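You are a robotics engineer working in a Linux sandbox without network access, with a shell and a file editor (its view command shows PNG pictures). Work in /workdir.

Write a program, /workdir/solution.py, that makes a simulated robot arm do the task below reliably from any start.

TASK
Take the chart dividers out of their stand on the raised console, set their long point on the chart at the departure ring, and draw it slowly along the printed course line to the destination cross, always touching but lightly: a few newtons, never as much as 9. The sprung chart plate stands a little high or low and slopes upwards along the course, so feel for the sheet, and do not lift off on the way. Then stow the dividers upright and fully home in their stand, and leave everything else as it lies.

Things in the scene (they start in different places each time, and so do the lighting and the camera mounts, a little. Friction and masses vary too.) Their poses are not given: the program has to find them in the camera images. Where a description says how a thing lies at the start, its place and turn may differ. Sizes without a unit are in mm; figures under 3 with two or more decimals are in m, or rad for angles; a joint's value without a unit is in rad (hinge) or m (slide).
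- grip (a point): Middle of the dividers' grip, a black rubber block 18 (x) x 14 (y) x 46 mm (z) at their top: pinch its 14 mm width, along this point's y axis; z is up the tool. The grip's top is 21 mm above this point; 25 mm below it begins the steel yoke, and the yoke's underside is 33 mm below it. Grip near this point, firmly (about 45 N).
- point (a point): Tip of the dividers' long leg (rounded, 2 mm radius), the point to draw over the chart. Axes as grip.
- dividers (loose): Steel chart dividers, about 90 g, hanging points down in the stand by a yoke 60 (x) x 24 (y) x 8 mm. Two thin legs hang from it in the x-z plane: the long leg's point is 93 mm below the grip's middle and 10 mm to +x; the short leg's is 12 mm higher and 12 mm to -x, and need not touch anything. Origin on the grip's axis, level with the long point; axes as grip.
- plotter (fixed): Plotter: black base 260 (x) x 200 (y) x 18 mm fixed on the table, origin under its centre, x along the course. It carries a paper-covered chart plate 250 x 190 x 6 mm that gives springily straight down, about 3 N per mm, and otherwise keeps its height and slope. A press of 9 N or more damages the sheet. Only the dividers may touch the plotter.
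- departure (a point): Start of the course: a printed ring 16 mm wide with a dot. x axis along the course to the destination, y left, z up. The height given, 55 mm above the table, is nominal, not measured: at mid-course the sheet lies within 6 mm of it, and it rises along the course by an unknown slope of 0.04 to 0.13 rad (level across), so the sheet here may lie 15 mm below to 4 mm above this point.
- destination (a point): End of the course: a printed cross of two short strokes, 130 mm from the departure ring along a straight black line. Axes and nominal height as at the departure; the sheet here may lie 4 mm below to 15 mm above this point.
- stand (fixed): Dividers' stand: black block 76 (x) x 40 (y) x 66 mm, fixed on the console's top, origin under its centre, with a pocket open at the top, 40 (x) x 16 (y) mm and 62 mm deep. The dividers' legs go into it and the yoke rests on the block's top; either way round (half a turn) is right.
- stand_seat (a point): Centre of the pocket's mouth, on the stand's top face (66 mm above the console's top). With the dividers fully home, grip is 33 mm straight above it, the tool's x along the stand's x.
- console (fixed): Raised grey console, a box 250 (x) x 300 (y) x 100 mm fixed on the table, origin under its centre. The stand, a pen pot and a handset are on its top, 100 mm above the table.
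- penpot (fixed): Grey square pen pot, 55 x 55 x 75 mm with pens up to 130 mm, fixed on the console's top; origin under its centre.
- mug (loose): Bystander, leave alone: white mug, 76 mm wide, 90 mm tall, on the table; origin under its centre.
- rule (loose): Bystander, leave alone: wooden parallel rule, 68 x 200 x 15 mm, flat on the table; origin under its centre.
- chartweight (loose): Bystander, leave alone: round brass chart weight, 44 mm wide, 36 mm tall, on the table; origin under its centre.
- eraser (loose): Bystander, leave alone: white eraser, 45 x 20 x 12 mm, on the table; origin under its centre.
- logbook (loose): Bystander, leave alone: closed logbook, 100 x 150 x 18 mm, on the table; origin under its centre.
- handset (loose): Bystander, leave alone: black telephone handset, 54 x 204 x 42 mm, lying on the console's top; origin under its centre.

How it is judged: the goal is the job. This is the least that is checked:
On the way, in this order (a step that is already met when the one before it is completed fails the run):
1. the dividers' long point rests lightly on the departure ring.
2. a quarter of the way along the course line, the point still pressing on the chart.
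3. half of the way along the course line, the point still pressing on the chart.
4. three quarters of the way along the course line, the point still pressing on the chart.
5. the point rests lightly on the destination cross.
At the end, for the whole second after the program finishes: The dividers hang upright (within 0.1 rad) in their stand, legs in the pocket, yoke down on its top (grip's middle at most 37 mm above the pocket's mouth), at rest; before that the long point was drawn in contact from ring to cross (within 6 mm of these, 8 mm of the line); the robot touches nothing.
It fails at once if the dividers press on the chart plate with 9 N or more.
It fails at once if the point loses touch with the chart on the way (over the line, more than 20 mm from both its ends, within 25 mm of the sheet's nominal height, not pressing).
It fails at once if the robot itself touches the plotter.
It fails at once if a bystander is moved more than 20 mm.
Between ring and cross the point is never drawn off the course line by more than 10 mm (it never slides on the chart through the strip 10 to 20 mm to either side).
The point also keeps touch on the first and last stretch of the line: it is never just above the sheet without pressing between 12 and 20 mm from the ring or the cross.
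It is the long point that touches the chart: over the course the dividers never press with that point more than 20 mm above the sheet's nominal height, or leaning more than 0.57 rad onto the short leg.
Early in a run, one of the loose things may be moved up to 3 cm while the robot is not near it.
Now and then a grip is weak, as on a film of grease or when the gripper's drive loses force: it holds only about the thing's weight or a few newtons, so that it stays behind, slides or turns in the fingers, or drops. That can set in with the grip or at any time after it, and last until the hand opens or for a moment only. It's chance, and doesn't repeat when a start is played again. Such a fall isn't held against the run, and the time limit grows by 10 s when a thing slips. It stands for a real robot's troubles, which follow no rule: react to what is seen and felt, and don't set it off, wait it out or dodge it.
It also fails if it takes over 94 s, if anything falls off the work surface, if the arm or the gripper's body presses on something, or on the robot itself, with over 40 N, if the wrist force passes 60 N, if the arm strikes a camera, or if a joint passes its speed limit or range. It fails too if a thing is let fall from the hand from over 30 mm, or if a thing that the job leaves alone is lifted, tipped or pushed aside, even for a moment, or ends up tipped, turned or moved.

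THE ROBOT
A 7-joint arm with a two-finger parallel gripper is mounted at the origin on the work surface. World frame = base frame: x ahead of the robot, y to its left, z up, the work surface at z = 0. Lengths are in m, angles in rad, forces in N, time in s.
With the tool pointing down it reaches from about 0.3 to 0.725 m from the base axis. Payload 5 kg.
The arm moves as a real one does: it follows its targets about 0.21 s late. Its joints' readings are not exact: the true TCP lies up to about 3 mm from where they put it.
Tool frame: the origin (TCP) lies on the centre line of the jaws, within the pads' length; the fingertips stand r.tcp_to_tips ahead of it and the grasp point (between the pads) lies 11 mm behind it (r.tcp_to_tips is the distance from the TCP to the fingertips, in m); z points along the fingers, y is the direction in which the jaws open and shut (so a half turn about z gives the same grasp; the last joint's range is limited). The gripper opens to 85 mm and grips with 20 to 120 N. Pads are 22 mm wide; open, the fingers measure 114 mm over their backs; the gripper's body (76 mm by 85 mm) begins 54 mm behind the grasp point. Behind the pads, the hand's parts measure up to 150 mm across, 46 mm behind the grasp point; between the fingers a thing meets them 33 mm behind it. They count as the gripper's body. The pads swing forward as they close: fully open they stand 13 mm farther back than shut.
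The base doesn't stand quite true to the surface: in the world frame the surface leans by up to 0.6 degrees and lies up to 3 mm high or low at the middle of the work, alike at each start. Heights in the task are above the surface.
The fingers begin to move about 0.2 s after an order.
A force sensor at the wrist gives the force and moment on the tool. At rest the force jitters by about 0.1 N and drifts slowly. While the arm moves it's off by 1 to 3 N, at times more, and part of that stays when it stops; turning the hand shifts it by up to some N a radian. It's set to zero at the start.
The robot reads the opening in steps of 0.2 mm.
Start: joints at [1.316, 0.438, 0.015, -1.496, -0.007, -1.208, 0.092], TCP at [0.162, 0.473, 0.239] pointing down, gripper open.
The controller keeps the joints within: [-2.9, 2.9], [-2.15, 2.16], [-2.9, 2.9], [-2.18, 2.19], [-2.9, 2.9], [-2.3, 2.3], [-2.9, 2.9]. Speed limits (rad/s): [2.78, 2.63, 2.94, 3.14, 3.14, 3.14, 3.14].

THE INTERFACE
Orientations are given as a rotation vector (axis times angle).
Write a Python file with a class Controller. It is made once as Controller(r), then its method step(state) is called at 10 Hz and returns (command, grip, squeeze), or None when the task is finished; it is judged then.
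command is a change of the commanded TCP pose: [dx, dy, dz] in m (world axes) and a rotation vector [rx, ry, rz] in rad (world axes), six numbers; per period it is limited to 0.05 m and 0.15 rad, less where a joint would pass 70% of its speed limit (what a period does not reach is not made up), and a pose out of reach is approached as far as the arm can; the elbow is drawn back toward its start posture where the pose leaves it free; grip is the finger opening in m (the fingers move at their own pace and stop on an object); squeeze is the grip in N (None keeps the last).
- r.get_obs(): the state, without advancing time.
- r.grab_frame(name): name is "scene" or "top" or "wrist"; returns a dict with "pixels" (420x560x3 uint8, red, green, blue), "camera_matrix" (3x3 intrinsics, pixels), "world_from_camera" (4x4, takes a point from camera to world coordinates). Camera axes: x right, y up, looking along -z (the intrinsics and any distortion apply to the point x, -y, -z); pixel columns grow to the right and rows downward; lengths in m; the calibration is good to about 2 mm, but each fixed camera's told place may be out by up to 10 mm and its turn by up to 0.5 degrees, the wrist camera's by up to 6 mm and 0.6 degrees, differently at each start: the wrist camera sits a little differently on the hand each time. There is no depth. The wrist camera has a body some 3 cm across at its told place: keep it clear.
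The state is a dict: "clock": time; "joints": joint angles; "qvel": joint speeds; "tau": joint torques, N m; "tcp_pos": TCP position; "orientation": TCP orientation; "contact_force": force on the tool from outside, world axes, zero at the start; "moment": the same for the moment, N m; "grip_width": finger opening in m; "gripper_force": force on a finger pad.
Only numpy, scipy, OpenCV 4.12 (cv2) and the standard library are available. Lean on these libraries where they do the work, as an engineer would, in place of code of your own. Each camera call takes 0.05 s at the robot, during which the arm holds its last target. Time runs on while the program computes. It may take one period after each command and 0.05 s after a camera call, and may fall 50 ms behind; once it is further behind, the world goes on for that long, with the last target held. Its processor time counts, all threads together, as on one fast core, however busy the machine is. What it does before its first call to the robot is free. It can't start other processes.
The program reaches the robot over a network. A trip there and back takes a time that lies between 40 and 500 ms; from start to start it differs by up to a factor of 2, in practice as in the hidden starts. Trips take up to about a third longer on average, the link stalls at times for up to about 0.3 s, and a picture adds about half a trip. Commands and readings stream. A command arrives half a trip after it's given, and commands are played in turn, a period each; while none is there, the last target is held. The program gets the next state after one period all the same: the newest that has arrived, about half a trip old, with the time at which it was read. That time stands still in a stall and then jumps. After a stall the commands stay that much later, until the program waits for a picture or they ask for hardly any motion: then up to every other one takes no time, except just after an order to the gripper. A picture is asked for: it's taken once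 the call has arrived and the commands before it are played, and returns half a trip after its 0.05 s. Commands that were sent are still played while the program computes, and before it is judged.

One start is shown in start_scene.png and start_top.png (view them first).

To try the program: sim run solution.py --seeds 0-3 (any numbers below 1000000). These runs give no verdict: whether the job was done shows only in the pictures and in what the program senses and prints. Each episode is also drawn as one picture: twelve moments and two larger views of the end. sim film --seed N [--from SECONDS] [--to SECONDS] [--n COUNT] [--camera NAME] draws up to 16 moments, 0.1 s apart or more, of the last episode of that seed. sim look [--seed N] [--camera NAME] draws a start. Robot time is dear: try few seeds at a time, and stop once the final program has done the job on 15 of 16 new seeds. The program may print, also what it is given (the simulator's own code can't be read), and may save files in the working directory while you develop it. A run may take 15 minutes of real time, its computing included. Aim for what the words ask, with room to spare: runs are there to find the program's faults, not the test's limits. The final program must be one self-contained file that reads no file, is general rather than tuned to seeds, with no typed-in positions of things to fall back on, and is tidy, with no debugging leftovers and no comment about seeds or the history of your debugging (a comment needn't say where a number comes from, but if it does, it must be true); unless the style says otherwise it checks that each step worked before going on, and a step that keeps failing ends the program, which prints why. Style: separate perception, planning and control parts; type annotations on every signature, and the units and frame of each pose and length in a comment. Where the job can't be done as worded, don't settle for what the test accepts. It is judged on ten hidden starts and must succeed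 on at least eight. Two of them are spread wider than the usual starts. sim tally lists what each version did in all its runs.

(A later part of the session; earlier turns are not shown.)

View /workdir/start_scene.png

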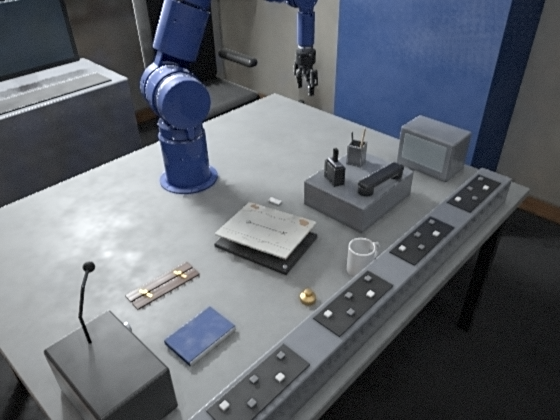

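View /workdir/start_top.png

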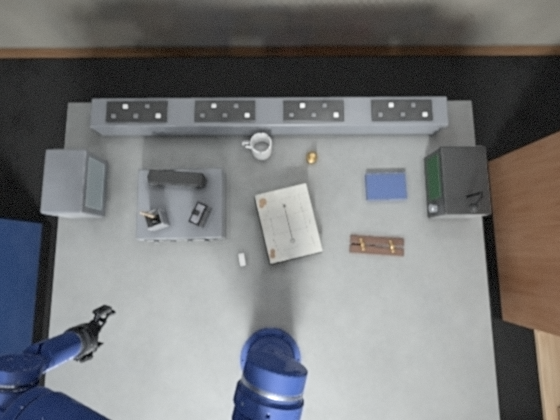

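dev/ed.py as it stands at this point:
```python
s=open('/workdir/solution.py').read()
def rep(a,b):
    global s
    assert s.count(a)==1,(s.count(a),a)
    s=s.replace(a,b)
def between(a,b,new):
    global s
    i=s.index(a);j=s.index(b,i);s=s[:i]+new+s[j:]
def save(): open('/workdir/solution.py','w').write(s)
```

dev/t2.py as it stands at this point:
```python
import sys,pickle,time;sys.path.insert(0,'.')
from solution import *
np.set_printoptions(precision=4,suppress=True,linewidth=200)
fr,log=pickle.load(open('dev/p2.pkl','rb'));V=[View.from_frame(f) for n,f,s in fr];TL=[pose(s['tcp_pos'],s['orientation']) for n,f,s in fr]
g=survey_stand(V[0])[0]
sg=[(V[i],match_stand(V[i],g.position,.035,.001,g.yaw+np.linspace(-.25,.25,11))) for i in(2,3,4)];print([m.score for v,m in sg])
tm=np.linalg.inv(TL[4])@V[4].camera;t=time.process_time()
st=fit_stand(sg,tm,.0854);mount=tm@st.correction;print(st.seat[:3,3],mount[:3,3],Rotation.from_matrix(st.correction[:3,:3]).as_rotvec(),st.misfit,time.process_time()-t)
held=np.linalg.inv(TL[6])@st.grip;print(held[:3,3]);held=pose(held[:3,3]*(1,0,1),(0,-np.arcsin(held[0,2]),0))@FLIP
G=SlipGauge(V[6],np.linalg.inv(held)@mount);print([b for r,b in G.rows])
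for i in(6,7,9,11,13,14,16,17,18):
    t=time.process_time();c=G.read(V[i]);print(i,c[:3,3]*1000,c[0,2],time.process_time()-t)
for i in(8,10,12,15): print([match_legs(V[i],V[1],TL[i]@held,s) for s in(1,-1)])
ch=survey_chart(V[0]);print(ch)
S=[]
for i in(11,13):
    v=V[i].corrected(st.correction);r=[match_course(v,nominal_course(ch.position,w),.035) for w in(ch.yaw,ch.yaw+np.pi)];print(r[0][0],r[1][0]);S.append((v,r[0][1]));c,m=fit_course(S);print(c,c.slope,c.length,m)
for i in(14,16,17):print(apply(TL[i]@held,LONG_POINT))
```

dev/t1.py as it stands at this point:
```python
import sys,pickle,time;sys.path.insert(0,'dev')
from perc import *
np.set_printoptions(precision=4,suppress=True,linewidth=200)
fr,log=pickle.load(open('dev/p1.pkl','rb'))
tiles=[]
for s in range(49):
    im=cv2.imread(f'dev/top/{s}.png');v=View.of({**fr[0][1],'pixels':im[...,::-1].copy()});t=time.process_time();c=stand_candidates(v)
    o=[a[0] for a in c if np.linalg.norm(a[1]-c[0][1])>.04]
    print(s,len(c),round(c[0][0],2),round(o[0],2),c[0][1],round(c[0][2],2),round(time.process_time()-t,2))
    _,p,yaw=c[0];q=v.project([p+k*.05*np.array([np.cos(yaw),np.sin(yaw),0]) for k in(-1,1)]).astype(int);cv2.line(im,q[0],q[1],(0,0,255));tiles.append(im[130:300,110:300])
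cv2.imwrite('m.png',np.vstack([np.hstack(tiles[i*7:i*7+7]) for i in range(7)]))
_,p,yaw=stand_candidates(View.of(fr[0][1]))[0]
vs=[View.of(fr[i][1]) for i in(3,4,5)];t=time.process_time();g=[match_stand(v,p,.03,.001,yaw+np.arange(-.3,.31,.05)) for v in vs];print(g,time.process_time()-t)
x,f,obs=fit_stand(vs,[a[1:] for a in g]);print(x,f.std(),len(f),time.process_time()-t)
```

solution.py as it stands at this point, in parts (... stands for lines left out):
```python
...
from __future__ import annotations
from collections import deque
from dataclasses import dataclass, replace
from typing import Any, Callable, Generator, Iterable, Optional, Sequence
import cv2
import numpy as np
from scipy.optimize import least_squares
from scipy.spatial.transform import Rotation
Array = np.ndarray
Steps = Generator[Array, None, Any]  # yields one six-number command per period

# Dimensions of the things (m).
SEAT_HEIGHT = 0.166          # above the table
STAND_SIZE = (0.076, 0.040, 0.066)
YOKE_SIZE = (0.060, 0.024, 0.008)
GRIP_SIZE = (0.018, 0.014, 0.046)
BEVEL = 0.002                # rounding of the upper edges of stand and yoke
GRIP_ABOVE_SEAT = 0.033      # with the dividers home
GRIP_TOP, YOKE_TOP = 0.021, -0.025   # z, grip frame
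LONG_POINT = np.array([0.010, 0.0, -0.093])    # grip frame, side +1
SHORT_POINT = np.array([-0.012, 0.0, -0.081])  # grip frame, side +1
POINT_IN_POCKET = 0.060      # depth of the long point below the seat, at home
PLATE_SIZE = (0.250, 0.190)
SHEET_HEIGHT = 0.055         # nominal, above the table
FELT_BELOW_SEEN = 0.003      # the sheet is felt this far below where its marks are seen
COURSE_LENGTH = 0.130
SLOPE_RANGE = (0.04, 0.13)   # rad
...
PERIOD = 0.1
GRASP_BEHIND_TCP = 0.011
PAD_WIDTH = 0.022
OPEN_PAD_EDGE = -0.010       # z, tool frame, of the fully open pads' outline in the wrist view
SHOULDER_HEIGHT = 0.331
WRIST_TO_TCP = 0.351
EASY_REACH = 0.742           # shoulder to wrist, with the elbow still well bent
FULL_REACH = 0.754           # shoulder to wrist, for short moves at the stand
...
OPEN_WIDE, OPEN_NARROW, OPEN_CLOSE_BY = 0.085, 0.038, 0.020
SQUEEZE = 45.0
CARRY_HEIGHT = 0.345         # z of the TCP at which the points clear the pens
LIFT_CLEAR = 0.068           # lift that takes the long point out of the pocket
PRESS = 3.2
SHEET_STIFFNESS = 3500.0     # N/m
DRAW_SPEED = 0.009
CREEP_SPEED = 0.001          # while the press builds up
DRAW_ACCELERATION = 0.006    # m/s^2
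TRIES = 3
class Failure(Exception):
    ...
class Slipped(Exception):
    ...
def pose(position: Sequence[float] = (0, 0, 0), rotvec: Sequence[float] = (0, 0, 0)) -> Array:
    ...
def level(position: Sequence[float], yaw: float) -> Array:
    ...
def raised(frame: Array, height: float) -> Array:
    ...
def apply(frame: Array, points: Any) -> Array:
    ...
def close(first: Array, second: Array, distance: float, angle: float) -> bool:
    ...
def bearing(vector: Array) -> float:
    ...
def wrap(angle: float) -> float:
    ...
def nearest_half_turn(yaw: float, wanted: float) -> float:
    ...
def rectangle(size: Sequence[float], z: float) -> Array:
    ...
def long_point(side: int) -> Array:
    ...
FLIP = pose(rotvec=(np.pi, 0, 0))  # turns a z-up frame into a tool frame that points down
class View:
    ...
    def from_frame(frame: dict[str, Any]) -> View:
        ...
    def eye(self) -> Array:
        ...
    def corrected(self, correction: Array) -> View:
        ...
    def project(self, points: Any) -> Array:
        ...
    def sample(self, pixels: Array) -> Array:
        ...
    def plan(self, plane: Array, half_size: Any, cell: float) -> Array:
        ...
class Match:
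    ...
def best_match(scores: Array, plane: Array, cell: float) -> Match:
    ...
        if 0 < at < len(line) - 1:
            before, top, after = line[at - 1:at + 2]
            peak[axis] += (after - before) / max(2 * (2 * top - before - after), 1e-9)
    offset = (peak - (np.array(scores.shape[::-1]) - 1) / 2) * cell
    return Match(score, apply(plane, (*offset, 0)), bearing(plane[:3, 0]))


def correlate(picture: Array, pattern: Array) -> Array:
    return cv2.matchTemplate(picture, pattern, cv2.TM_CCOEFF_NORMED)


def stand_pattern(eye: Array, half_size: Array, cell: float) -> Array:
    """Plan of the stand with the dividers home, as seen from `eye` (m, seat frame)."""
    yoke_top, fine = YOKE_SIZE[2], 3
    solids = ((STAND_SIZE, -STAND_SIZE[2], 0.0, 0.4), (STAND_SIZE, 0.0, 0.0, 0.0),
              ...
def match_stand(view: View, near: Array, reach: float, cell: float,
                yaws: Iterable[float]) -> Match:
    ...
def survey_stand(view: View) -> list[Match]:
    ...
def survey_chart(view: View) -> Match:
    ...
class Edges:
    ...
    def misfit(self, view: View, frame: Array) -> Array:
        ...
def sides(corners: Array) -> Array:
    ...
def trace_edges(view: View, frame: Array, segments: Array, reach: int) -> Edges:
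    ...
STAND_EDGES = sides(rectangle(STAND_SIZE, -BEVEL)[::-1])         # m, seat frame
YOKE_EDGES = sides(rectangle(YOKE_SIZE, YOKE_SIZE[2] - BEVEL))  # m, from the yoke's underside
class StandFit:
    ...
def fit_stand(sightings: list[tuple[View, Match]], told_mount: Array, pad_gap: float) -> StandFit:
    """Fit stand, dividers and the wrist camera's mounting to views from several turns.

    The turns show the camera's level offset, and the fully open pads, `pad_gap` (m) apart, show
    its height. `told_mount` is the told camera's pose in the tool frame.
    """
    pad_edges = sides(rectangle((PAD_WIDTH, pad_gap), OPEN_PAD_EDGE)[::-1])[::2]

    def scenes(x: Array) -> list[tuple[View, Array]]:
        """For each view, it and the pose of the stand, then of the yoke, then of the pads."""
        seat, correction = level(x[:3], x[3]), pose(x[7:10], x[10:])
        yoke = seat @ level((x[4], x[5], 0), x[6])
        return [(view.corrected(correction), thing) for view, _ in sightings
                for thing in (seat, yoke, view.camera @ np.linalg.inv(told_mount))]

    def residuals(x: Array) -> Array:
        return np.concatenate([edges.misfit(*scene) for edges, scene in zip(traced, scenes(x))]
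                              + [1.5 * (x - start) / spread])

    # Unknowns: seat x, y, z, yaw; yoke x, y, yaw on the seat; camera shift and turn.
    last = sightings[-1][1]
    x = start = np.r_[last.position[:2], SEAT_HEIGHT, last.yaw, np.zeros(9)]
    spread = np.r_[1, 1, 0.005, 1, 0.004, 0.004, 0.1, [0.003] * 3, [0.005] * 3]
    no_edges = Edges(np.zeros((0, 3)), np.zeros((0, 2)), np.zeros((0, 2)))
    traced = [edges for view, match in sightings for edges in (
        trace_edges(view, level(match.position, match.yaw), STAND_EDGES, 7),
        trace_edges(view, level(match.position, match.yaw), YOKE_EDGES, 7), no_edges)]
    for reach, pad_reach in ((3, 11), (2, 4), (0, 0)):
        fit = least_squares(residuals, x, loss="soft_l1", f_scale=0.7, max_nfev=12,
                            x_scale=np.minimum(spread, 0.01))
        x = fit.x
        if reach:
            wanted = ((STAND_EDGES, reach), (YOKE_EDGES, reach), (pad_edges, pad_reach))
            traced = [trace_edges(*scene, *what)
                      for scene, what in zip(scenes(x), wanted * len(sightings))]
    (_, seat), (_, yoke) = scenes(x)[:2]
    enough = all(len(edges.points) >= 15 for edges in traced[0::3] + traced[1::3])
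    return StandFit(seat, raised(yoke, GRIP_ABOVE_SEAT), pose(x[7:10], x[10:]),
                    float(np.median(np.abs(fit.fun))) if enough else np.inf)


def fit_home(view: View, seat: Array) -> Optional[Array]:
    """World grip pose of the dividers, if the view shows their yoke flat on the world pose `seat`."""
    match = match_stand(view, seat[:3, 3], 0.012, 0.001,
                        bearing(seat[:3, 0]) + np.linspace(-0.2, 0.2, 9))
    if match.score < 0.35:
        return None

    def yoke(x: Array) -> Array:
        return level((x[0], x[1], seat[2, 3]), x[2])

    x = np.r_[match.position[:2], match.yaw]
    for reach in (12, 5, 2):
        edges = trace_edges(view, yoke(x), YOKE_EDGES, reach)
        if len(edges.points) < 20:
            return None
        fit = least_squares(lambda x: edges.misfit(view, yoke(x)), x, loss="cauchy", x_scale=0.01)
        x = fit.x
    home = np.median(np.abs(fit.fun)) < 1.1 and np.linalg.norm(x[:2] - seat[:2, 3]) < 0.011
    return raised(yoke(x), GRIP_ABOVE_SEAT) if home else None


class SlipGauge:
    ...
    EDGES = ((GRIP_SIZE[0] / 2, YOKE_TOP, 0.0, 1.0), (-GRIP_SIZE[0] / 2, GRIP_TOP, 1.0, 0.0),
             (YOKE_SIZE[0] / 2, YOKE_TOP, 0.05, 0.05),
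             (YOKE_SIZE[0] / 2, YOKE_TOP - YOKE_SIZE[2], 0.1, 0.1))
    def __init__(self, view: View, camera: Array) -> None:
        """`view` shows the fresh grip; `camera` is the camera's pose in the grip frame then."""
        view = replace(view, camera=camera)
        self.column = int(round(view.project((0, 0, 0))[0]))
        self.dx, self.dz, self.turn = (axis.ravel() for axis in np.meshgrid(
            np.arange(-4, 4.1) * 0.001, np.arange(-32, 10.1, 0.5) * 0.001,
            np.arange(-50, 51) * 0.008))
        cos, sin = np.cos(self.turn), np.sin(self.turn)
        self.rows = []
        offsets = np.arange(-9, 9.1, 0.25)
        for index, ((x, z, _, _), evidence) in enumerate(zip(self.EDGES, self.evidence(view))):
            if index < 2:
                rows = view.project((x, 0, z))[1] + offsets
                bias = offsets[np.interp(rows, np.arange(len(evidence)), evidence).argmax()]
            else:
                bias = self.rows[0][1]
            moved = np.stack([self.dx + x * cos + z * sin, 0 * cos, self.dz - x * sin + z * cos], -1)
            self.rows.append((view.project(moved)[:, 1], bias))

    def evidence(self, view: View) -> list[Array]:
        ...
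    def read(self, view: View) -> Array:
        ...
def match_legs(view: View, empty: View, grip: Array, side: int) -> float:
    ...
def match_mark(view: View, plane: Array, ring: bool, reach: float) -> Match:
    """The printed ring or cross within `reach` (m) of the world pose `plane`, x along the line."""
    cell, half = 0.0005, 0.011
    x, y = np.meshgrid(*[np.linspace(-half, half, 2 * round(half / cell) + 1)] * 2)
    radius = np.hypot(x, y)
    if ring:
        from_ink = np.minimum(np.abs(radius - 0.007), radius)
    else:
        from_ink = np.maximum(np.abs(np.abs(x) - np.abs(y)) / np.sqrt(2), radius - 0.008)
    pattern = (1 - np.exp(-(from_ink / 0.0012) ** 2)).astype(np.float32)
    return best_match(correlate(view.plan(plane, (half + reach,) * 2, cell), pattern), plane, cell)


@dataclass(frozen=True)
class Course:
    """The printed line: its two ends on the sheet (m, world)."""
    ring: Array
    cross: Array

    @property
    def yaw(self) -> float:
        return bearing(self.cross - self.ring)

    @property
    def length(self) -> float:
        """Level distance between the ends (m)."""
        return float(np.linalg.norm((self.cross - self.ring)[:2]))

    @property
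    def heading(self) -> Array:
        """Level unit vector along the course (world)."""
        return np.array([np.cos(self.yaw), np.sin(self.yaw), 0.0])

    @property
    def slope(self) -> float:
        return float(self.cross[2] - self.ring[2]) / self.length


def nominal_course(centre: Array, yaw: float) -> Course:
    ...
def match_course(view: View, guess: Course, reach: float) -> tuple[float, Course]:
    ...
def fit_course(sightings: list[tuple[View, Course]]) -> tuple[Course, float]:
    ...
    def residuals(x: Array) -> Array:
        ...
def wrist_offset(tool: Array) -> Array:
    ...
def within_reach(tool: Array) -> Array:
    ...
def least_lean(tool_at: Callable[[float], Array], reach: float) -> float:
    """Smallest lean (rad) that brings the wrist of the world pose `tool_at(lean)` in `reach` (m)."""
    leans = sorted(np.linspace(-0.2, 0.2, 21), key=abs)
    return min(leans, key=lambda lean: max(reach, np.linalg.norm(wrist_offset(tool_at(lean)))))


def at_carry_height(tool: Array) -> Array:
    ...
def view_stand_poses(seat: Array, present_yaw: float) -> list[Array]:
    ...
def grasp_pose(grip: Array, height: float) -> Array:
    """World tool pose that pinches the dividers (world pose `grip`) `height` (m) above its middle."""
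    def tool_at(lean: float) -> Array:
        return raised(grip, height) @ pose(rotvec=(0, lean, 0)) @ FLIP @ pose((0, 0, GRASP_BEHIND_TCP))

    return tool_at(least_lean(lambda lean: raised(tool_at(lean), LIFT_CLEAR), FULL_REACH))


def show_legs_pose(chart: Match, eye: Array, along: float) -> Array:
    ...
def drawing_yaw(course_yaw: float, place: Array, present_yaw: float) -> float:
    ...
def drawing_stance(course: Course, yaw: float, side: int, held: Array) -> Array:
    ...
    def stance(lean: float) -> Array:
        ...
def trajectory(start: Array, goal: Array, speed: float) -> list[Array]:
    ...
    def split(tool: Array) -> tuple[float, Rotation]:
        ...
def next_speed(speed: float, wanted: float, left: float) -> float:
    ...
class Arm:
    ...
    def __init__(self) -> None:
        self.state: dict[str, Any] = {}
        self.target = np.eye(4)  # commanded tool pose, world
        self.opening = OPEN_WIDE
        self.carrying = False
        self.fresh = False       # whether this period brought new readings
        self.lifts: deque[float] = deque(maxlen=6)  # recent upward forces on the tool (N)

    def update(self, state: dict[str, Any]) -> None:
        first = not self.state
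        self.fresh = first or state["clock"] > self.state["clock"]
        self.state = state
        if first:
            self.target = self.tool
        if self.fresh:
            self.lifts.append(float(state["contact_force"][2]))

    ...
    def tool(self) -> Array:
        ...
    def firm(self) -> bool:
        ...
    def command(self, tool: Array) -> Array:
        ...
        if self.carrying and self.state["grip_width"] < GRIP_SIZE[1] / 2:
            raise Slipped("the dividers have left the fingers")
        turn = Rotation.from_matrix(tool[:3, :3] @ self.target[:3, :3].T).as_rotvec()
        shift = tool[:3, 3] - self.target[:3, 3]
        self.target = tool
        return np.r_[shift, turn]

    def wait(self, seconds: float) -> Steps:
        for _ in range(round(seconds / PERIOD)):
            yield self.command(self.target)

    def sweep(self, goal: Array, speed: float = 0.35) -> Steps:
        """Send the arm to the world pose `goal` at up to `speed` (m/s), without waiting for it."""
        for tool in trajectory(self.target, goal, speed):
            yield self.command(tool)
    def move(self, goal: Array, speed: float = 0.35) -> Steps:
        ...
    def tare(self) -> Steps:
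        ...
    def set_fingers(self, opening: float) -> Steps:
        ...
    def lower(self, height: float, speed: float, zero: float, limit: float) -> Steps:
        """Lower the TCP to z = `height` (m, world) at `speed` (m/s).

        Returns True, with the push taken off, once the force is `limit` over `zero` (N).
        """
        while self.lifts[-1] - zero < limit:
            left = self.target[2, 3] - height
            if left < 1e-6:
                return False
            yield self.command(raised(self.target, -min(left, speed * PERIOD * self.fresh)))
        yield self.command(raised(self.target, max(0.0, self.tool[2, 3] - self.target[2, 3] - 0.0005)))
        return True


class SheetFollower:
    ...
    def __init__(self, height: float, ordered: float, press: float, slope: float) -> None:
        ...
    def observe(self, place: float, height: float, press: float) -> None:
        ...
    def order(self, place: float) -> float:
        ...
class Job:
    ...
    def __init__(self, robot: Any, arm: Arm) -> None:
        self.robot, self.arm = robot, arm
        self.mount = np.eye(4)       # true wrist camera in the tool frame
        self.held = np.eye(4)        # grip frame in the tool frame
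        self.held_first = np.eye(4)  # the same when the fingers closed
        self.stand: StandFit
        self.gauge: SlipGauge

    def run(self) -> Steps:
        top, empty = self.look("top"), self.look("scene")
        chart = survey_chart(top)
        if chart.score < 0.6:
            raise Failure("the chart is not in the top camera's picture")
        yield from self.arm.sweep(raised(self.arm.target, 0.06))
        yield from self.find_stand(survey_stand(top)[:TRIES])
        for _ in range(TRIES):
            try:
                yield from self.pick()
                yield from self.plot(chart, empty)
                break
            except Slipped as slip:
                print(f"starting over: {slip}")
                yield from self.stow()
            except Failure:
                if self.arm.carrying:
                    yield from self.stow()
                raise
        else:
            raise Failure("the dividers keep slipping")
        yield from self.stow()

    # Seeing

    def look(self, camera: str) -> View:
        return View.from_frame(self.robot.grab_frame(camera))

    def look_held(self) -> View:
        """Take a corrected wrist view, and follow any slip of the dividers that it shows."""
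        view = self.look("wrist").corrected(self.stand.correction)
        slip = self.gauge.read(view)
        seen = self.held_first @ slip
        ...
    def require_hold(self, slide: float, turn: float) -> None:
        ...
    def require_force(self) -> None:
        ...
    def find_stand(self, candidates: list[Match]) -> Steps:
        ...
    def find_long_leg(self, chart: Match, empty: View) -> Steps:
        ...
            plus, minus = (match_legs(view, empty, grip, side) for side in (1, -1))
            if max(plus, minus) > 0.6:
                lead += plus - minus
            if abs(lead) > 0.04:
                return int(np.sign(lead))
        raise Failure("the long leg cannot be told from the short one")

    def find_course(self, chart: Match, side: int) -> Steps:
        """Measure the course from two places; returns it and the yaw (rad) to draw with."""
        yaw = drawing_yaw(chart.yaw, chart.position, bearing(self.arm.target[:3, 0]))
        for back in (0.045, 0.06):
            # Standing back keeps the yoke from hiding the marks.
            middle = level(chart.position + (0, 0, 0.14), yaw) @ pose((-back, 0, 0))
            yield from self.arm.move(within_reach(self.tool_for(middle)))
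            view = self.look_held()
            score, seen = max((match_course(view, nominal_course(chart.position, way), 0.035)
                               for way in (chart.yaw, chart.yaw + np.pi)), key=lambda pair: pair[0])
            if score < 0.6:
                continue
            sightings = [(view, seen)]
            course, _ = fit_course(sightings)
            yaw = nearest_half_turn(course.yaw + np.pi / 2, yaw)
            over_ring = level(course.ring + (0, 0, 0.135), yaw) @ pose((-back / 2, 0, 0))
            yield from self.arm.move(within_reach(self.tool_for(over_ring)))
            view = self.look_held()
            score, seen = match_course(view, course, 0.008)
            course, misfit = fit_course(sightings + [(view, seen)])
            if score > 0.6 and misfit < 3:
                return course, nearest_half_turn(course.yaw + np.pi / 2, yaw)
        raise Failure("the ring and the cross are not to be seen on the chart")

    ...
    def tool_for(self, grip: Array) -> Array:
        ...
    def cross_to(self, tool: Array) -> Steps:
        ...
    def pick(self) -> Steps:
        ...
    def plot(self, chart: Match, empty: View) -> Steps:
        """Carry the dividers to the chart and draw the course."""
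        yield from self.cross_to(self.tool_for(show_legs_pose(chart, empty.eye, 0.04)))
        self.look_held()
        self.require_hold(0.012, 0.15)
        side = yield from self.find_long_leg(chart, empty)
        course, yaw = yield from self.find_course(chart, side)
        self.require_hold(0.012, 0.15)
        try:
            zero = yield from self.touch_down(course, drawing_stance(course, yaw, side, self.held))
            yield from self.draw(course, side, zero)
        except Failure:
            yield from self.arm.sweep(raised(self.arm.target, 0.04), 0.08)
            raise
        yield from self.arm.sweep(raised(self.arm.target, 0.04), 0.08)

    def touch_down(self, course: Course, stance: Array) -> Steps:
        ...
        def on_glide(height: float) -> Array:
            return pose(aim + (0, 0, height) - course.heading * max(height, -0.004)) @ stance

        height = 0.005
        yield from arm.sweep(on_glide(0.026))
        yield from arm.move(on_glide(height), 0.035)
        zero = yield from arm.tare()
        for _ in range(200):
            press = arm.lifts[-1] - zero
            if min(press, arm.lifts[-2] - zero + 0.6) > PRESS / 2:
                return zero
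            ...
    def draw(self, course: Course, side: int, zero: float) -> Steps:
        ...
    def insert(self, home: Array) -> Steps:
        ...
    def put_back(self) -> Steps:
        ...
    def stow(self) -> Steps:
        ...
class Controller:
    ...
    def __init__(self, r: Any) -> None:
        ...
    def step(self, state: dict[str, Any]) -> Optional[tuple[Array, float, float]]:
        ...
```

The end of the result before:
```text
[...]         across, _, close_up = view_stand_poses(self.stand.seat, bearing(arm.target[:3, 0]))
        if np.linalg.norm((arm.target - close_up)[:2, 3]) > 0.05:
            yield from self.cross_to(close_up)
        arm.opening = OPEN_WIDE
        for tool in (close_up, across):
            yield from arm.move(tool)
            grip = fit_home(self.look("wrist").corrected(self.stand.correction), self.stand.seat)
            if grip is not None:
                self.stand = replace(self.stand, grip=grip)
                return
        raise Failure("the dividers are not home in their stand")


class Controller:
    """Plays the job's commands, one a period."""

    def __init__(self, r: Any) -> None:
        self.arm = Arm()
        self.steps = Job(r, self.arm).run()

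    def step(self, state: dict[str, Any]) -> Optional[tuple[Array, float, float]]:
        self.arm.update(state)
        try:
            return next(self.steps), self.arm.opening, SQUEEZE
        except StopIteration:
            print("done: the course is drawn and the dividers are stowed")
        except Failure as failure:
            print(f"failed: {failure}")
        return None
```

```bash
cd /workdir; python3 - <<'E'
import sys;sys.path.insert(0,'dev')
from ed import *
rep("def find_course(self, chart: Match, side: int)","def find_course(self, chart: Match)")
rep("self.find_course(chart, side)","self.find_course(chart)")
rep("if chart.score < 0.6:","if chart.score < 0.5:")
rep("""            if min(press, arm.lifts[-2] - zero + 0.6) > PRESS / 2:
""","""            if press > PRESS / 2 and arm.lifts[-2] - zero > 1.0:  # one reading may be noise
""")
rep('''def correlate(picture: Array, pattern: Array) -> Array:
''','''def correlate(picture: Array, pattern: Array) -> Array:
    """Normalised correlation of the pattern at each place in the picture."""
''')
rep('''    def look(self, camera: str) -> View:
''','''    def look(self, camera: str) -> View:
        """Take a picture with the named camera, at its told pose."""
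''')
rep('''    def wait(self, seconds: float) -> Steps:
''','''    def wait(self, seconds: float) -> Steps:
        """Hold the target."""
''')
rep('''    def update(self, state: dict[str, Any]) -> None:
''','''    def update(self, state: dict[str, Any]) -> None:
        """Take in this period's state, which is an old one again while the link stalls."""
''')
rep('''    def run(self) -> Steps:
''','''    def run(self) -> Steps:
        """The whole job; after a bad slip the dividers go back in the stand for a new grip."""
''')
rep('''    def yaw(self) -> float:
''','''    def yaw(self) -> float:
        """Direction from ring to cross (rad, world)."""
''')
rep('''    def slope(self) -> float:
''','''    def slope(self) -> float:
        """Rise over level distance."""
''')
rep('''"""World grip pose of the dividers, if the view shows their yoke flat on the world pose `seat`."""''','''"""World grip pose of the dividers, if the view shows them home on `seat` (a world pose)."""''')
rep("""            moved = np.stack([self.dx + x * cos + z * sin, 0 * cos, self.dz - x * sin + z * cos], -1)
""","""            moved = np.c_[self.dx + x * cos + z * sin, 0 * cos, self.dz - x * sin + z * cos]
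""")
rep("""        self.rows = []
        offsets""","""        # For each edge: its row at every trial slide (m) and turn (rad), and the row's bias,
        # which is measured for the grip's two edges and taken from its foot for the yoke's.
        self.rows: list[tuple[Array, float]] = []
        offsets""")
rep('''"""Smallest lean (rad) that brings the wrist of the world pose `tool_at(lean)` in `reach` (m)."""''','''"""Smallest lean (rad) with the wrist of the world pose `tool_at(lean)` in `reach` (m)."""''')
rep('''"""World tool pose that pinches the dividers (world pose `grip`) `height` (m) above its middle."""''','''"""World tool pose that pinches the dividers `height` (m) above `grip` (a world pose)."""''')
rep("""        return raised(grip, height) @ pose(rotvec=(0, lean, 0)) @ FLIP @ pose((0, 0, GRASP_BEHIND_TCP))
""","""        return (raised(grip, height) @ pose(rotvec=(0, lean, 0)) @ FLIP
                @ pose((0, 0, GRASP_BEHIND_TCP)))
""")
rep("""        yield self.command(raised(self.target, max(0.0, self.tool[2, 3] - self.target[2, 3] - 0.0005)))
""","""        push = max(0.0, self.tool[2, 3] - self.target[2, 3] - 0.0005)
        yield self.command(raised(self.target, push))
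""")
rep("BEVEL = 0.002                # rounding of the upper edges of stand and yoke","BEVEL = 0.002                # the rounded tops of stand and yoke show an outline this much lower")
rep("""    # Unknowns: seat x, y, z, yaw; yoke x, y, yaw on the seat; camera shift and turn.""","""    # Unknowns (m, rad): seat x, y, z, yaw; yoke x, y, yaw on the seat; camera shift and turn.""")
save()
E
awk 'length>100{print FILENAME": "FNR": "length}' solution.py; python3 -m pyflakes solution.py 2>&1 | head
for s in $(seq 300 341); do p=$(sim look --seed $s --camera top | awk '{print $2}'); mv $p dev/top/$s.png; done
python3 - <<'E'
import sys,pickle;sys.path[:0]=['.']
from solution import *
fr,_=pickle.load(open('dev/p2.pkl','rb'));T=[];o=[]
for s in range(300,342):
    im=cv2.imread(f'dev/top/{s}.png');v=View.from_frame({**fr[0][1],'pixels':im[...,::-1].copy()});c=survey_stand(v);ch=survey_chart(v);o.append((c[0].score,c[0].score-c[1].score,ch.score))
    for m,l in((c[0],.05),(ch,.12)):
        q=v.project(apply(level(m.position,m.yaw),[(-l,0,0),(l,0,0)])).astype(int);cv2.line(im,q[0],q[1],(0,0,255))
    T.append(im[130:300,110:390])
print(np.min(o,0));cv2.imwrite('m.png',np.vstack([np.hstack(T[i*7:i*7+7]) for i in range(6)]))
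E
```

View /workdir/m.png

```bash
cd /workdir; sim run solution.py --seeds 200-203
```

```text
[0.60702193 0.06514484 0.67686397]
```

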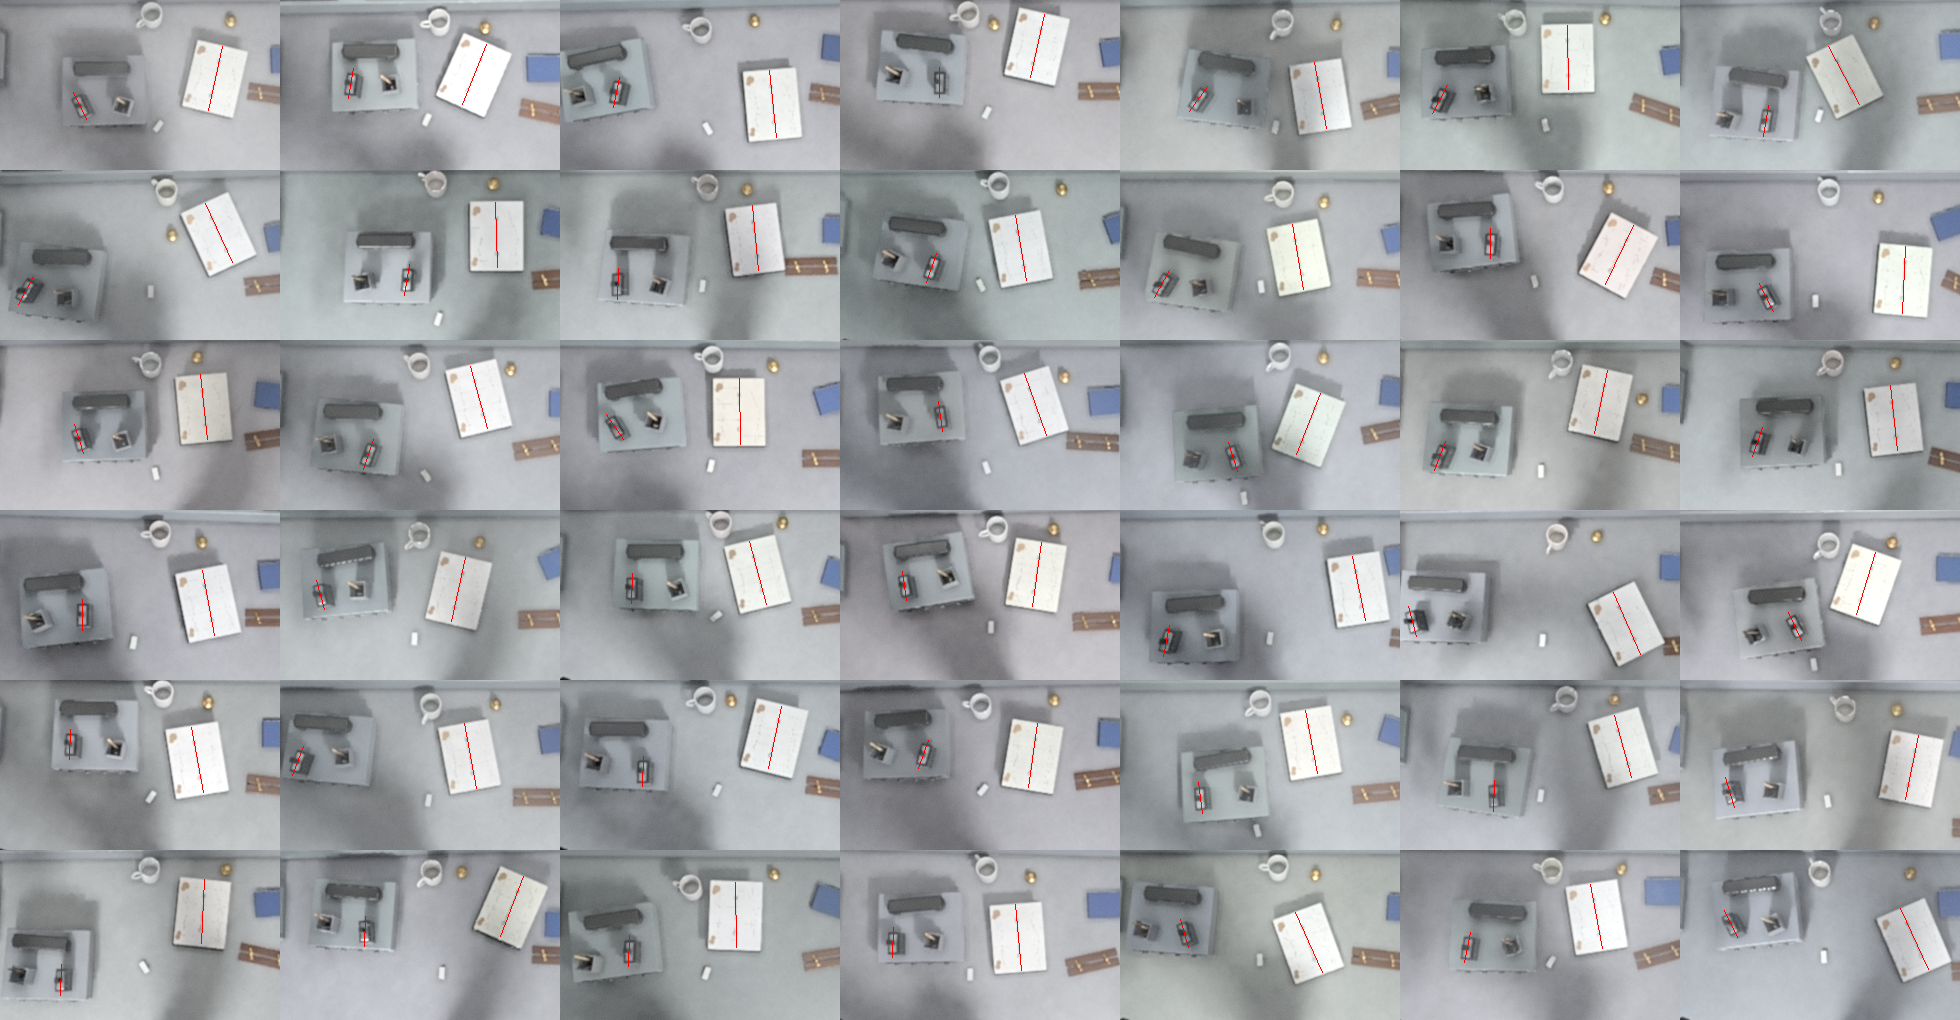

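```text
seed 200: ran (68.59 s, 0.32 s of it while the program computed)
  peaks (forces smoothed over 0.04 s; joint_speed as a share of its limit): {'wrist_N': 4.9, 'joint_speed': 0.37}
  printed:
    drew 130 mm pressing 1.7 to 4.5 N, to 0.5 mm from the cross as seen
    done: the course is drawn and the dividers are stowed
seed 201: ran (69.68 s, 0.35 s of it while the program computed)
  peaks (forces smoothed over 0.04 s; joint_speed as a share of its limit): {'wrist_N': 5.68, 'joint_speed': 0.41}
  printed:
    drew 130 mm pressing 1.6 to 3.6 N, to 0.5 mm from the cross as seen
    done: the course is drawn and the dividers are stowed
seed 202: ran (69.13 s, 0.27 s of it while the program computed)
  peaks (forces smoothed over 0.04 s; joint_speed as a share of its limit): {'wrist_N': 7.28, 'joint_speed': 0.41}
  printed:
    drew 129 mm pressing 1.6 to 3.7 N, to 1.4 mm from the cross as seen
    done: the course is drawn and the dividers are stowed
seed 203: ran (66.98 s, 0.29 s of it while the program computed)
  peaks (forces smoothed over 0.04 s; joint_speed as a share of its limit): {'wrist_N': 14.03, 'joint_speed': 0.37}
  printed:
    drew 131 mm pressing 1.8 to 4.5 N, to 0.5 mm from the cross as seen
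    done: the course is drawn and the dividers are stowed
seed 200 drawn, picture: /workdir/pics/film_28_200.png
seed 201 drawn, picture: /workdir/pics/film_28_201.png
seed 202 drawn, picture: /workdir/pics/film_28_202.png
seed 203 drawn, picture: /workdir/pics/film_28_203.png
4 run
```

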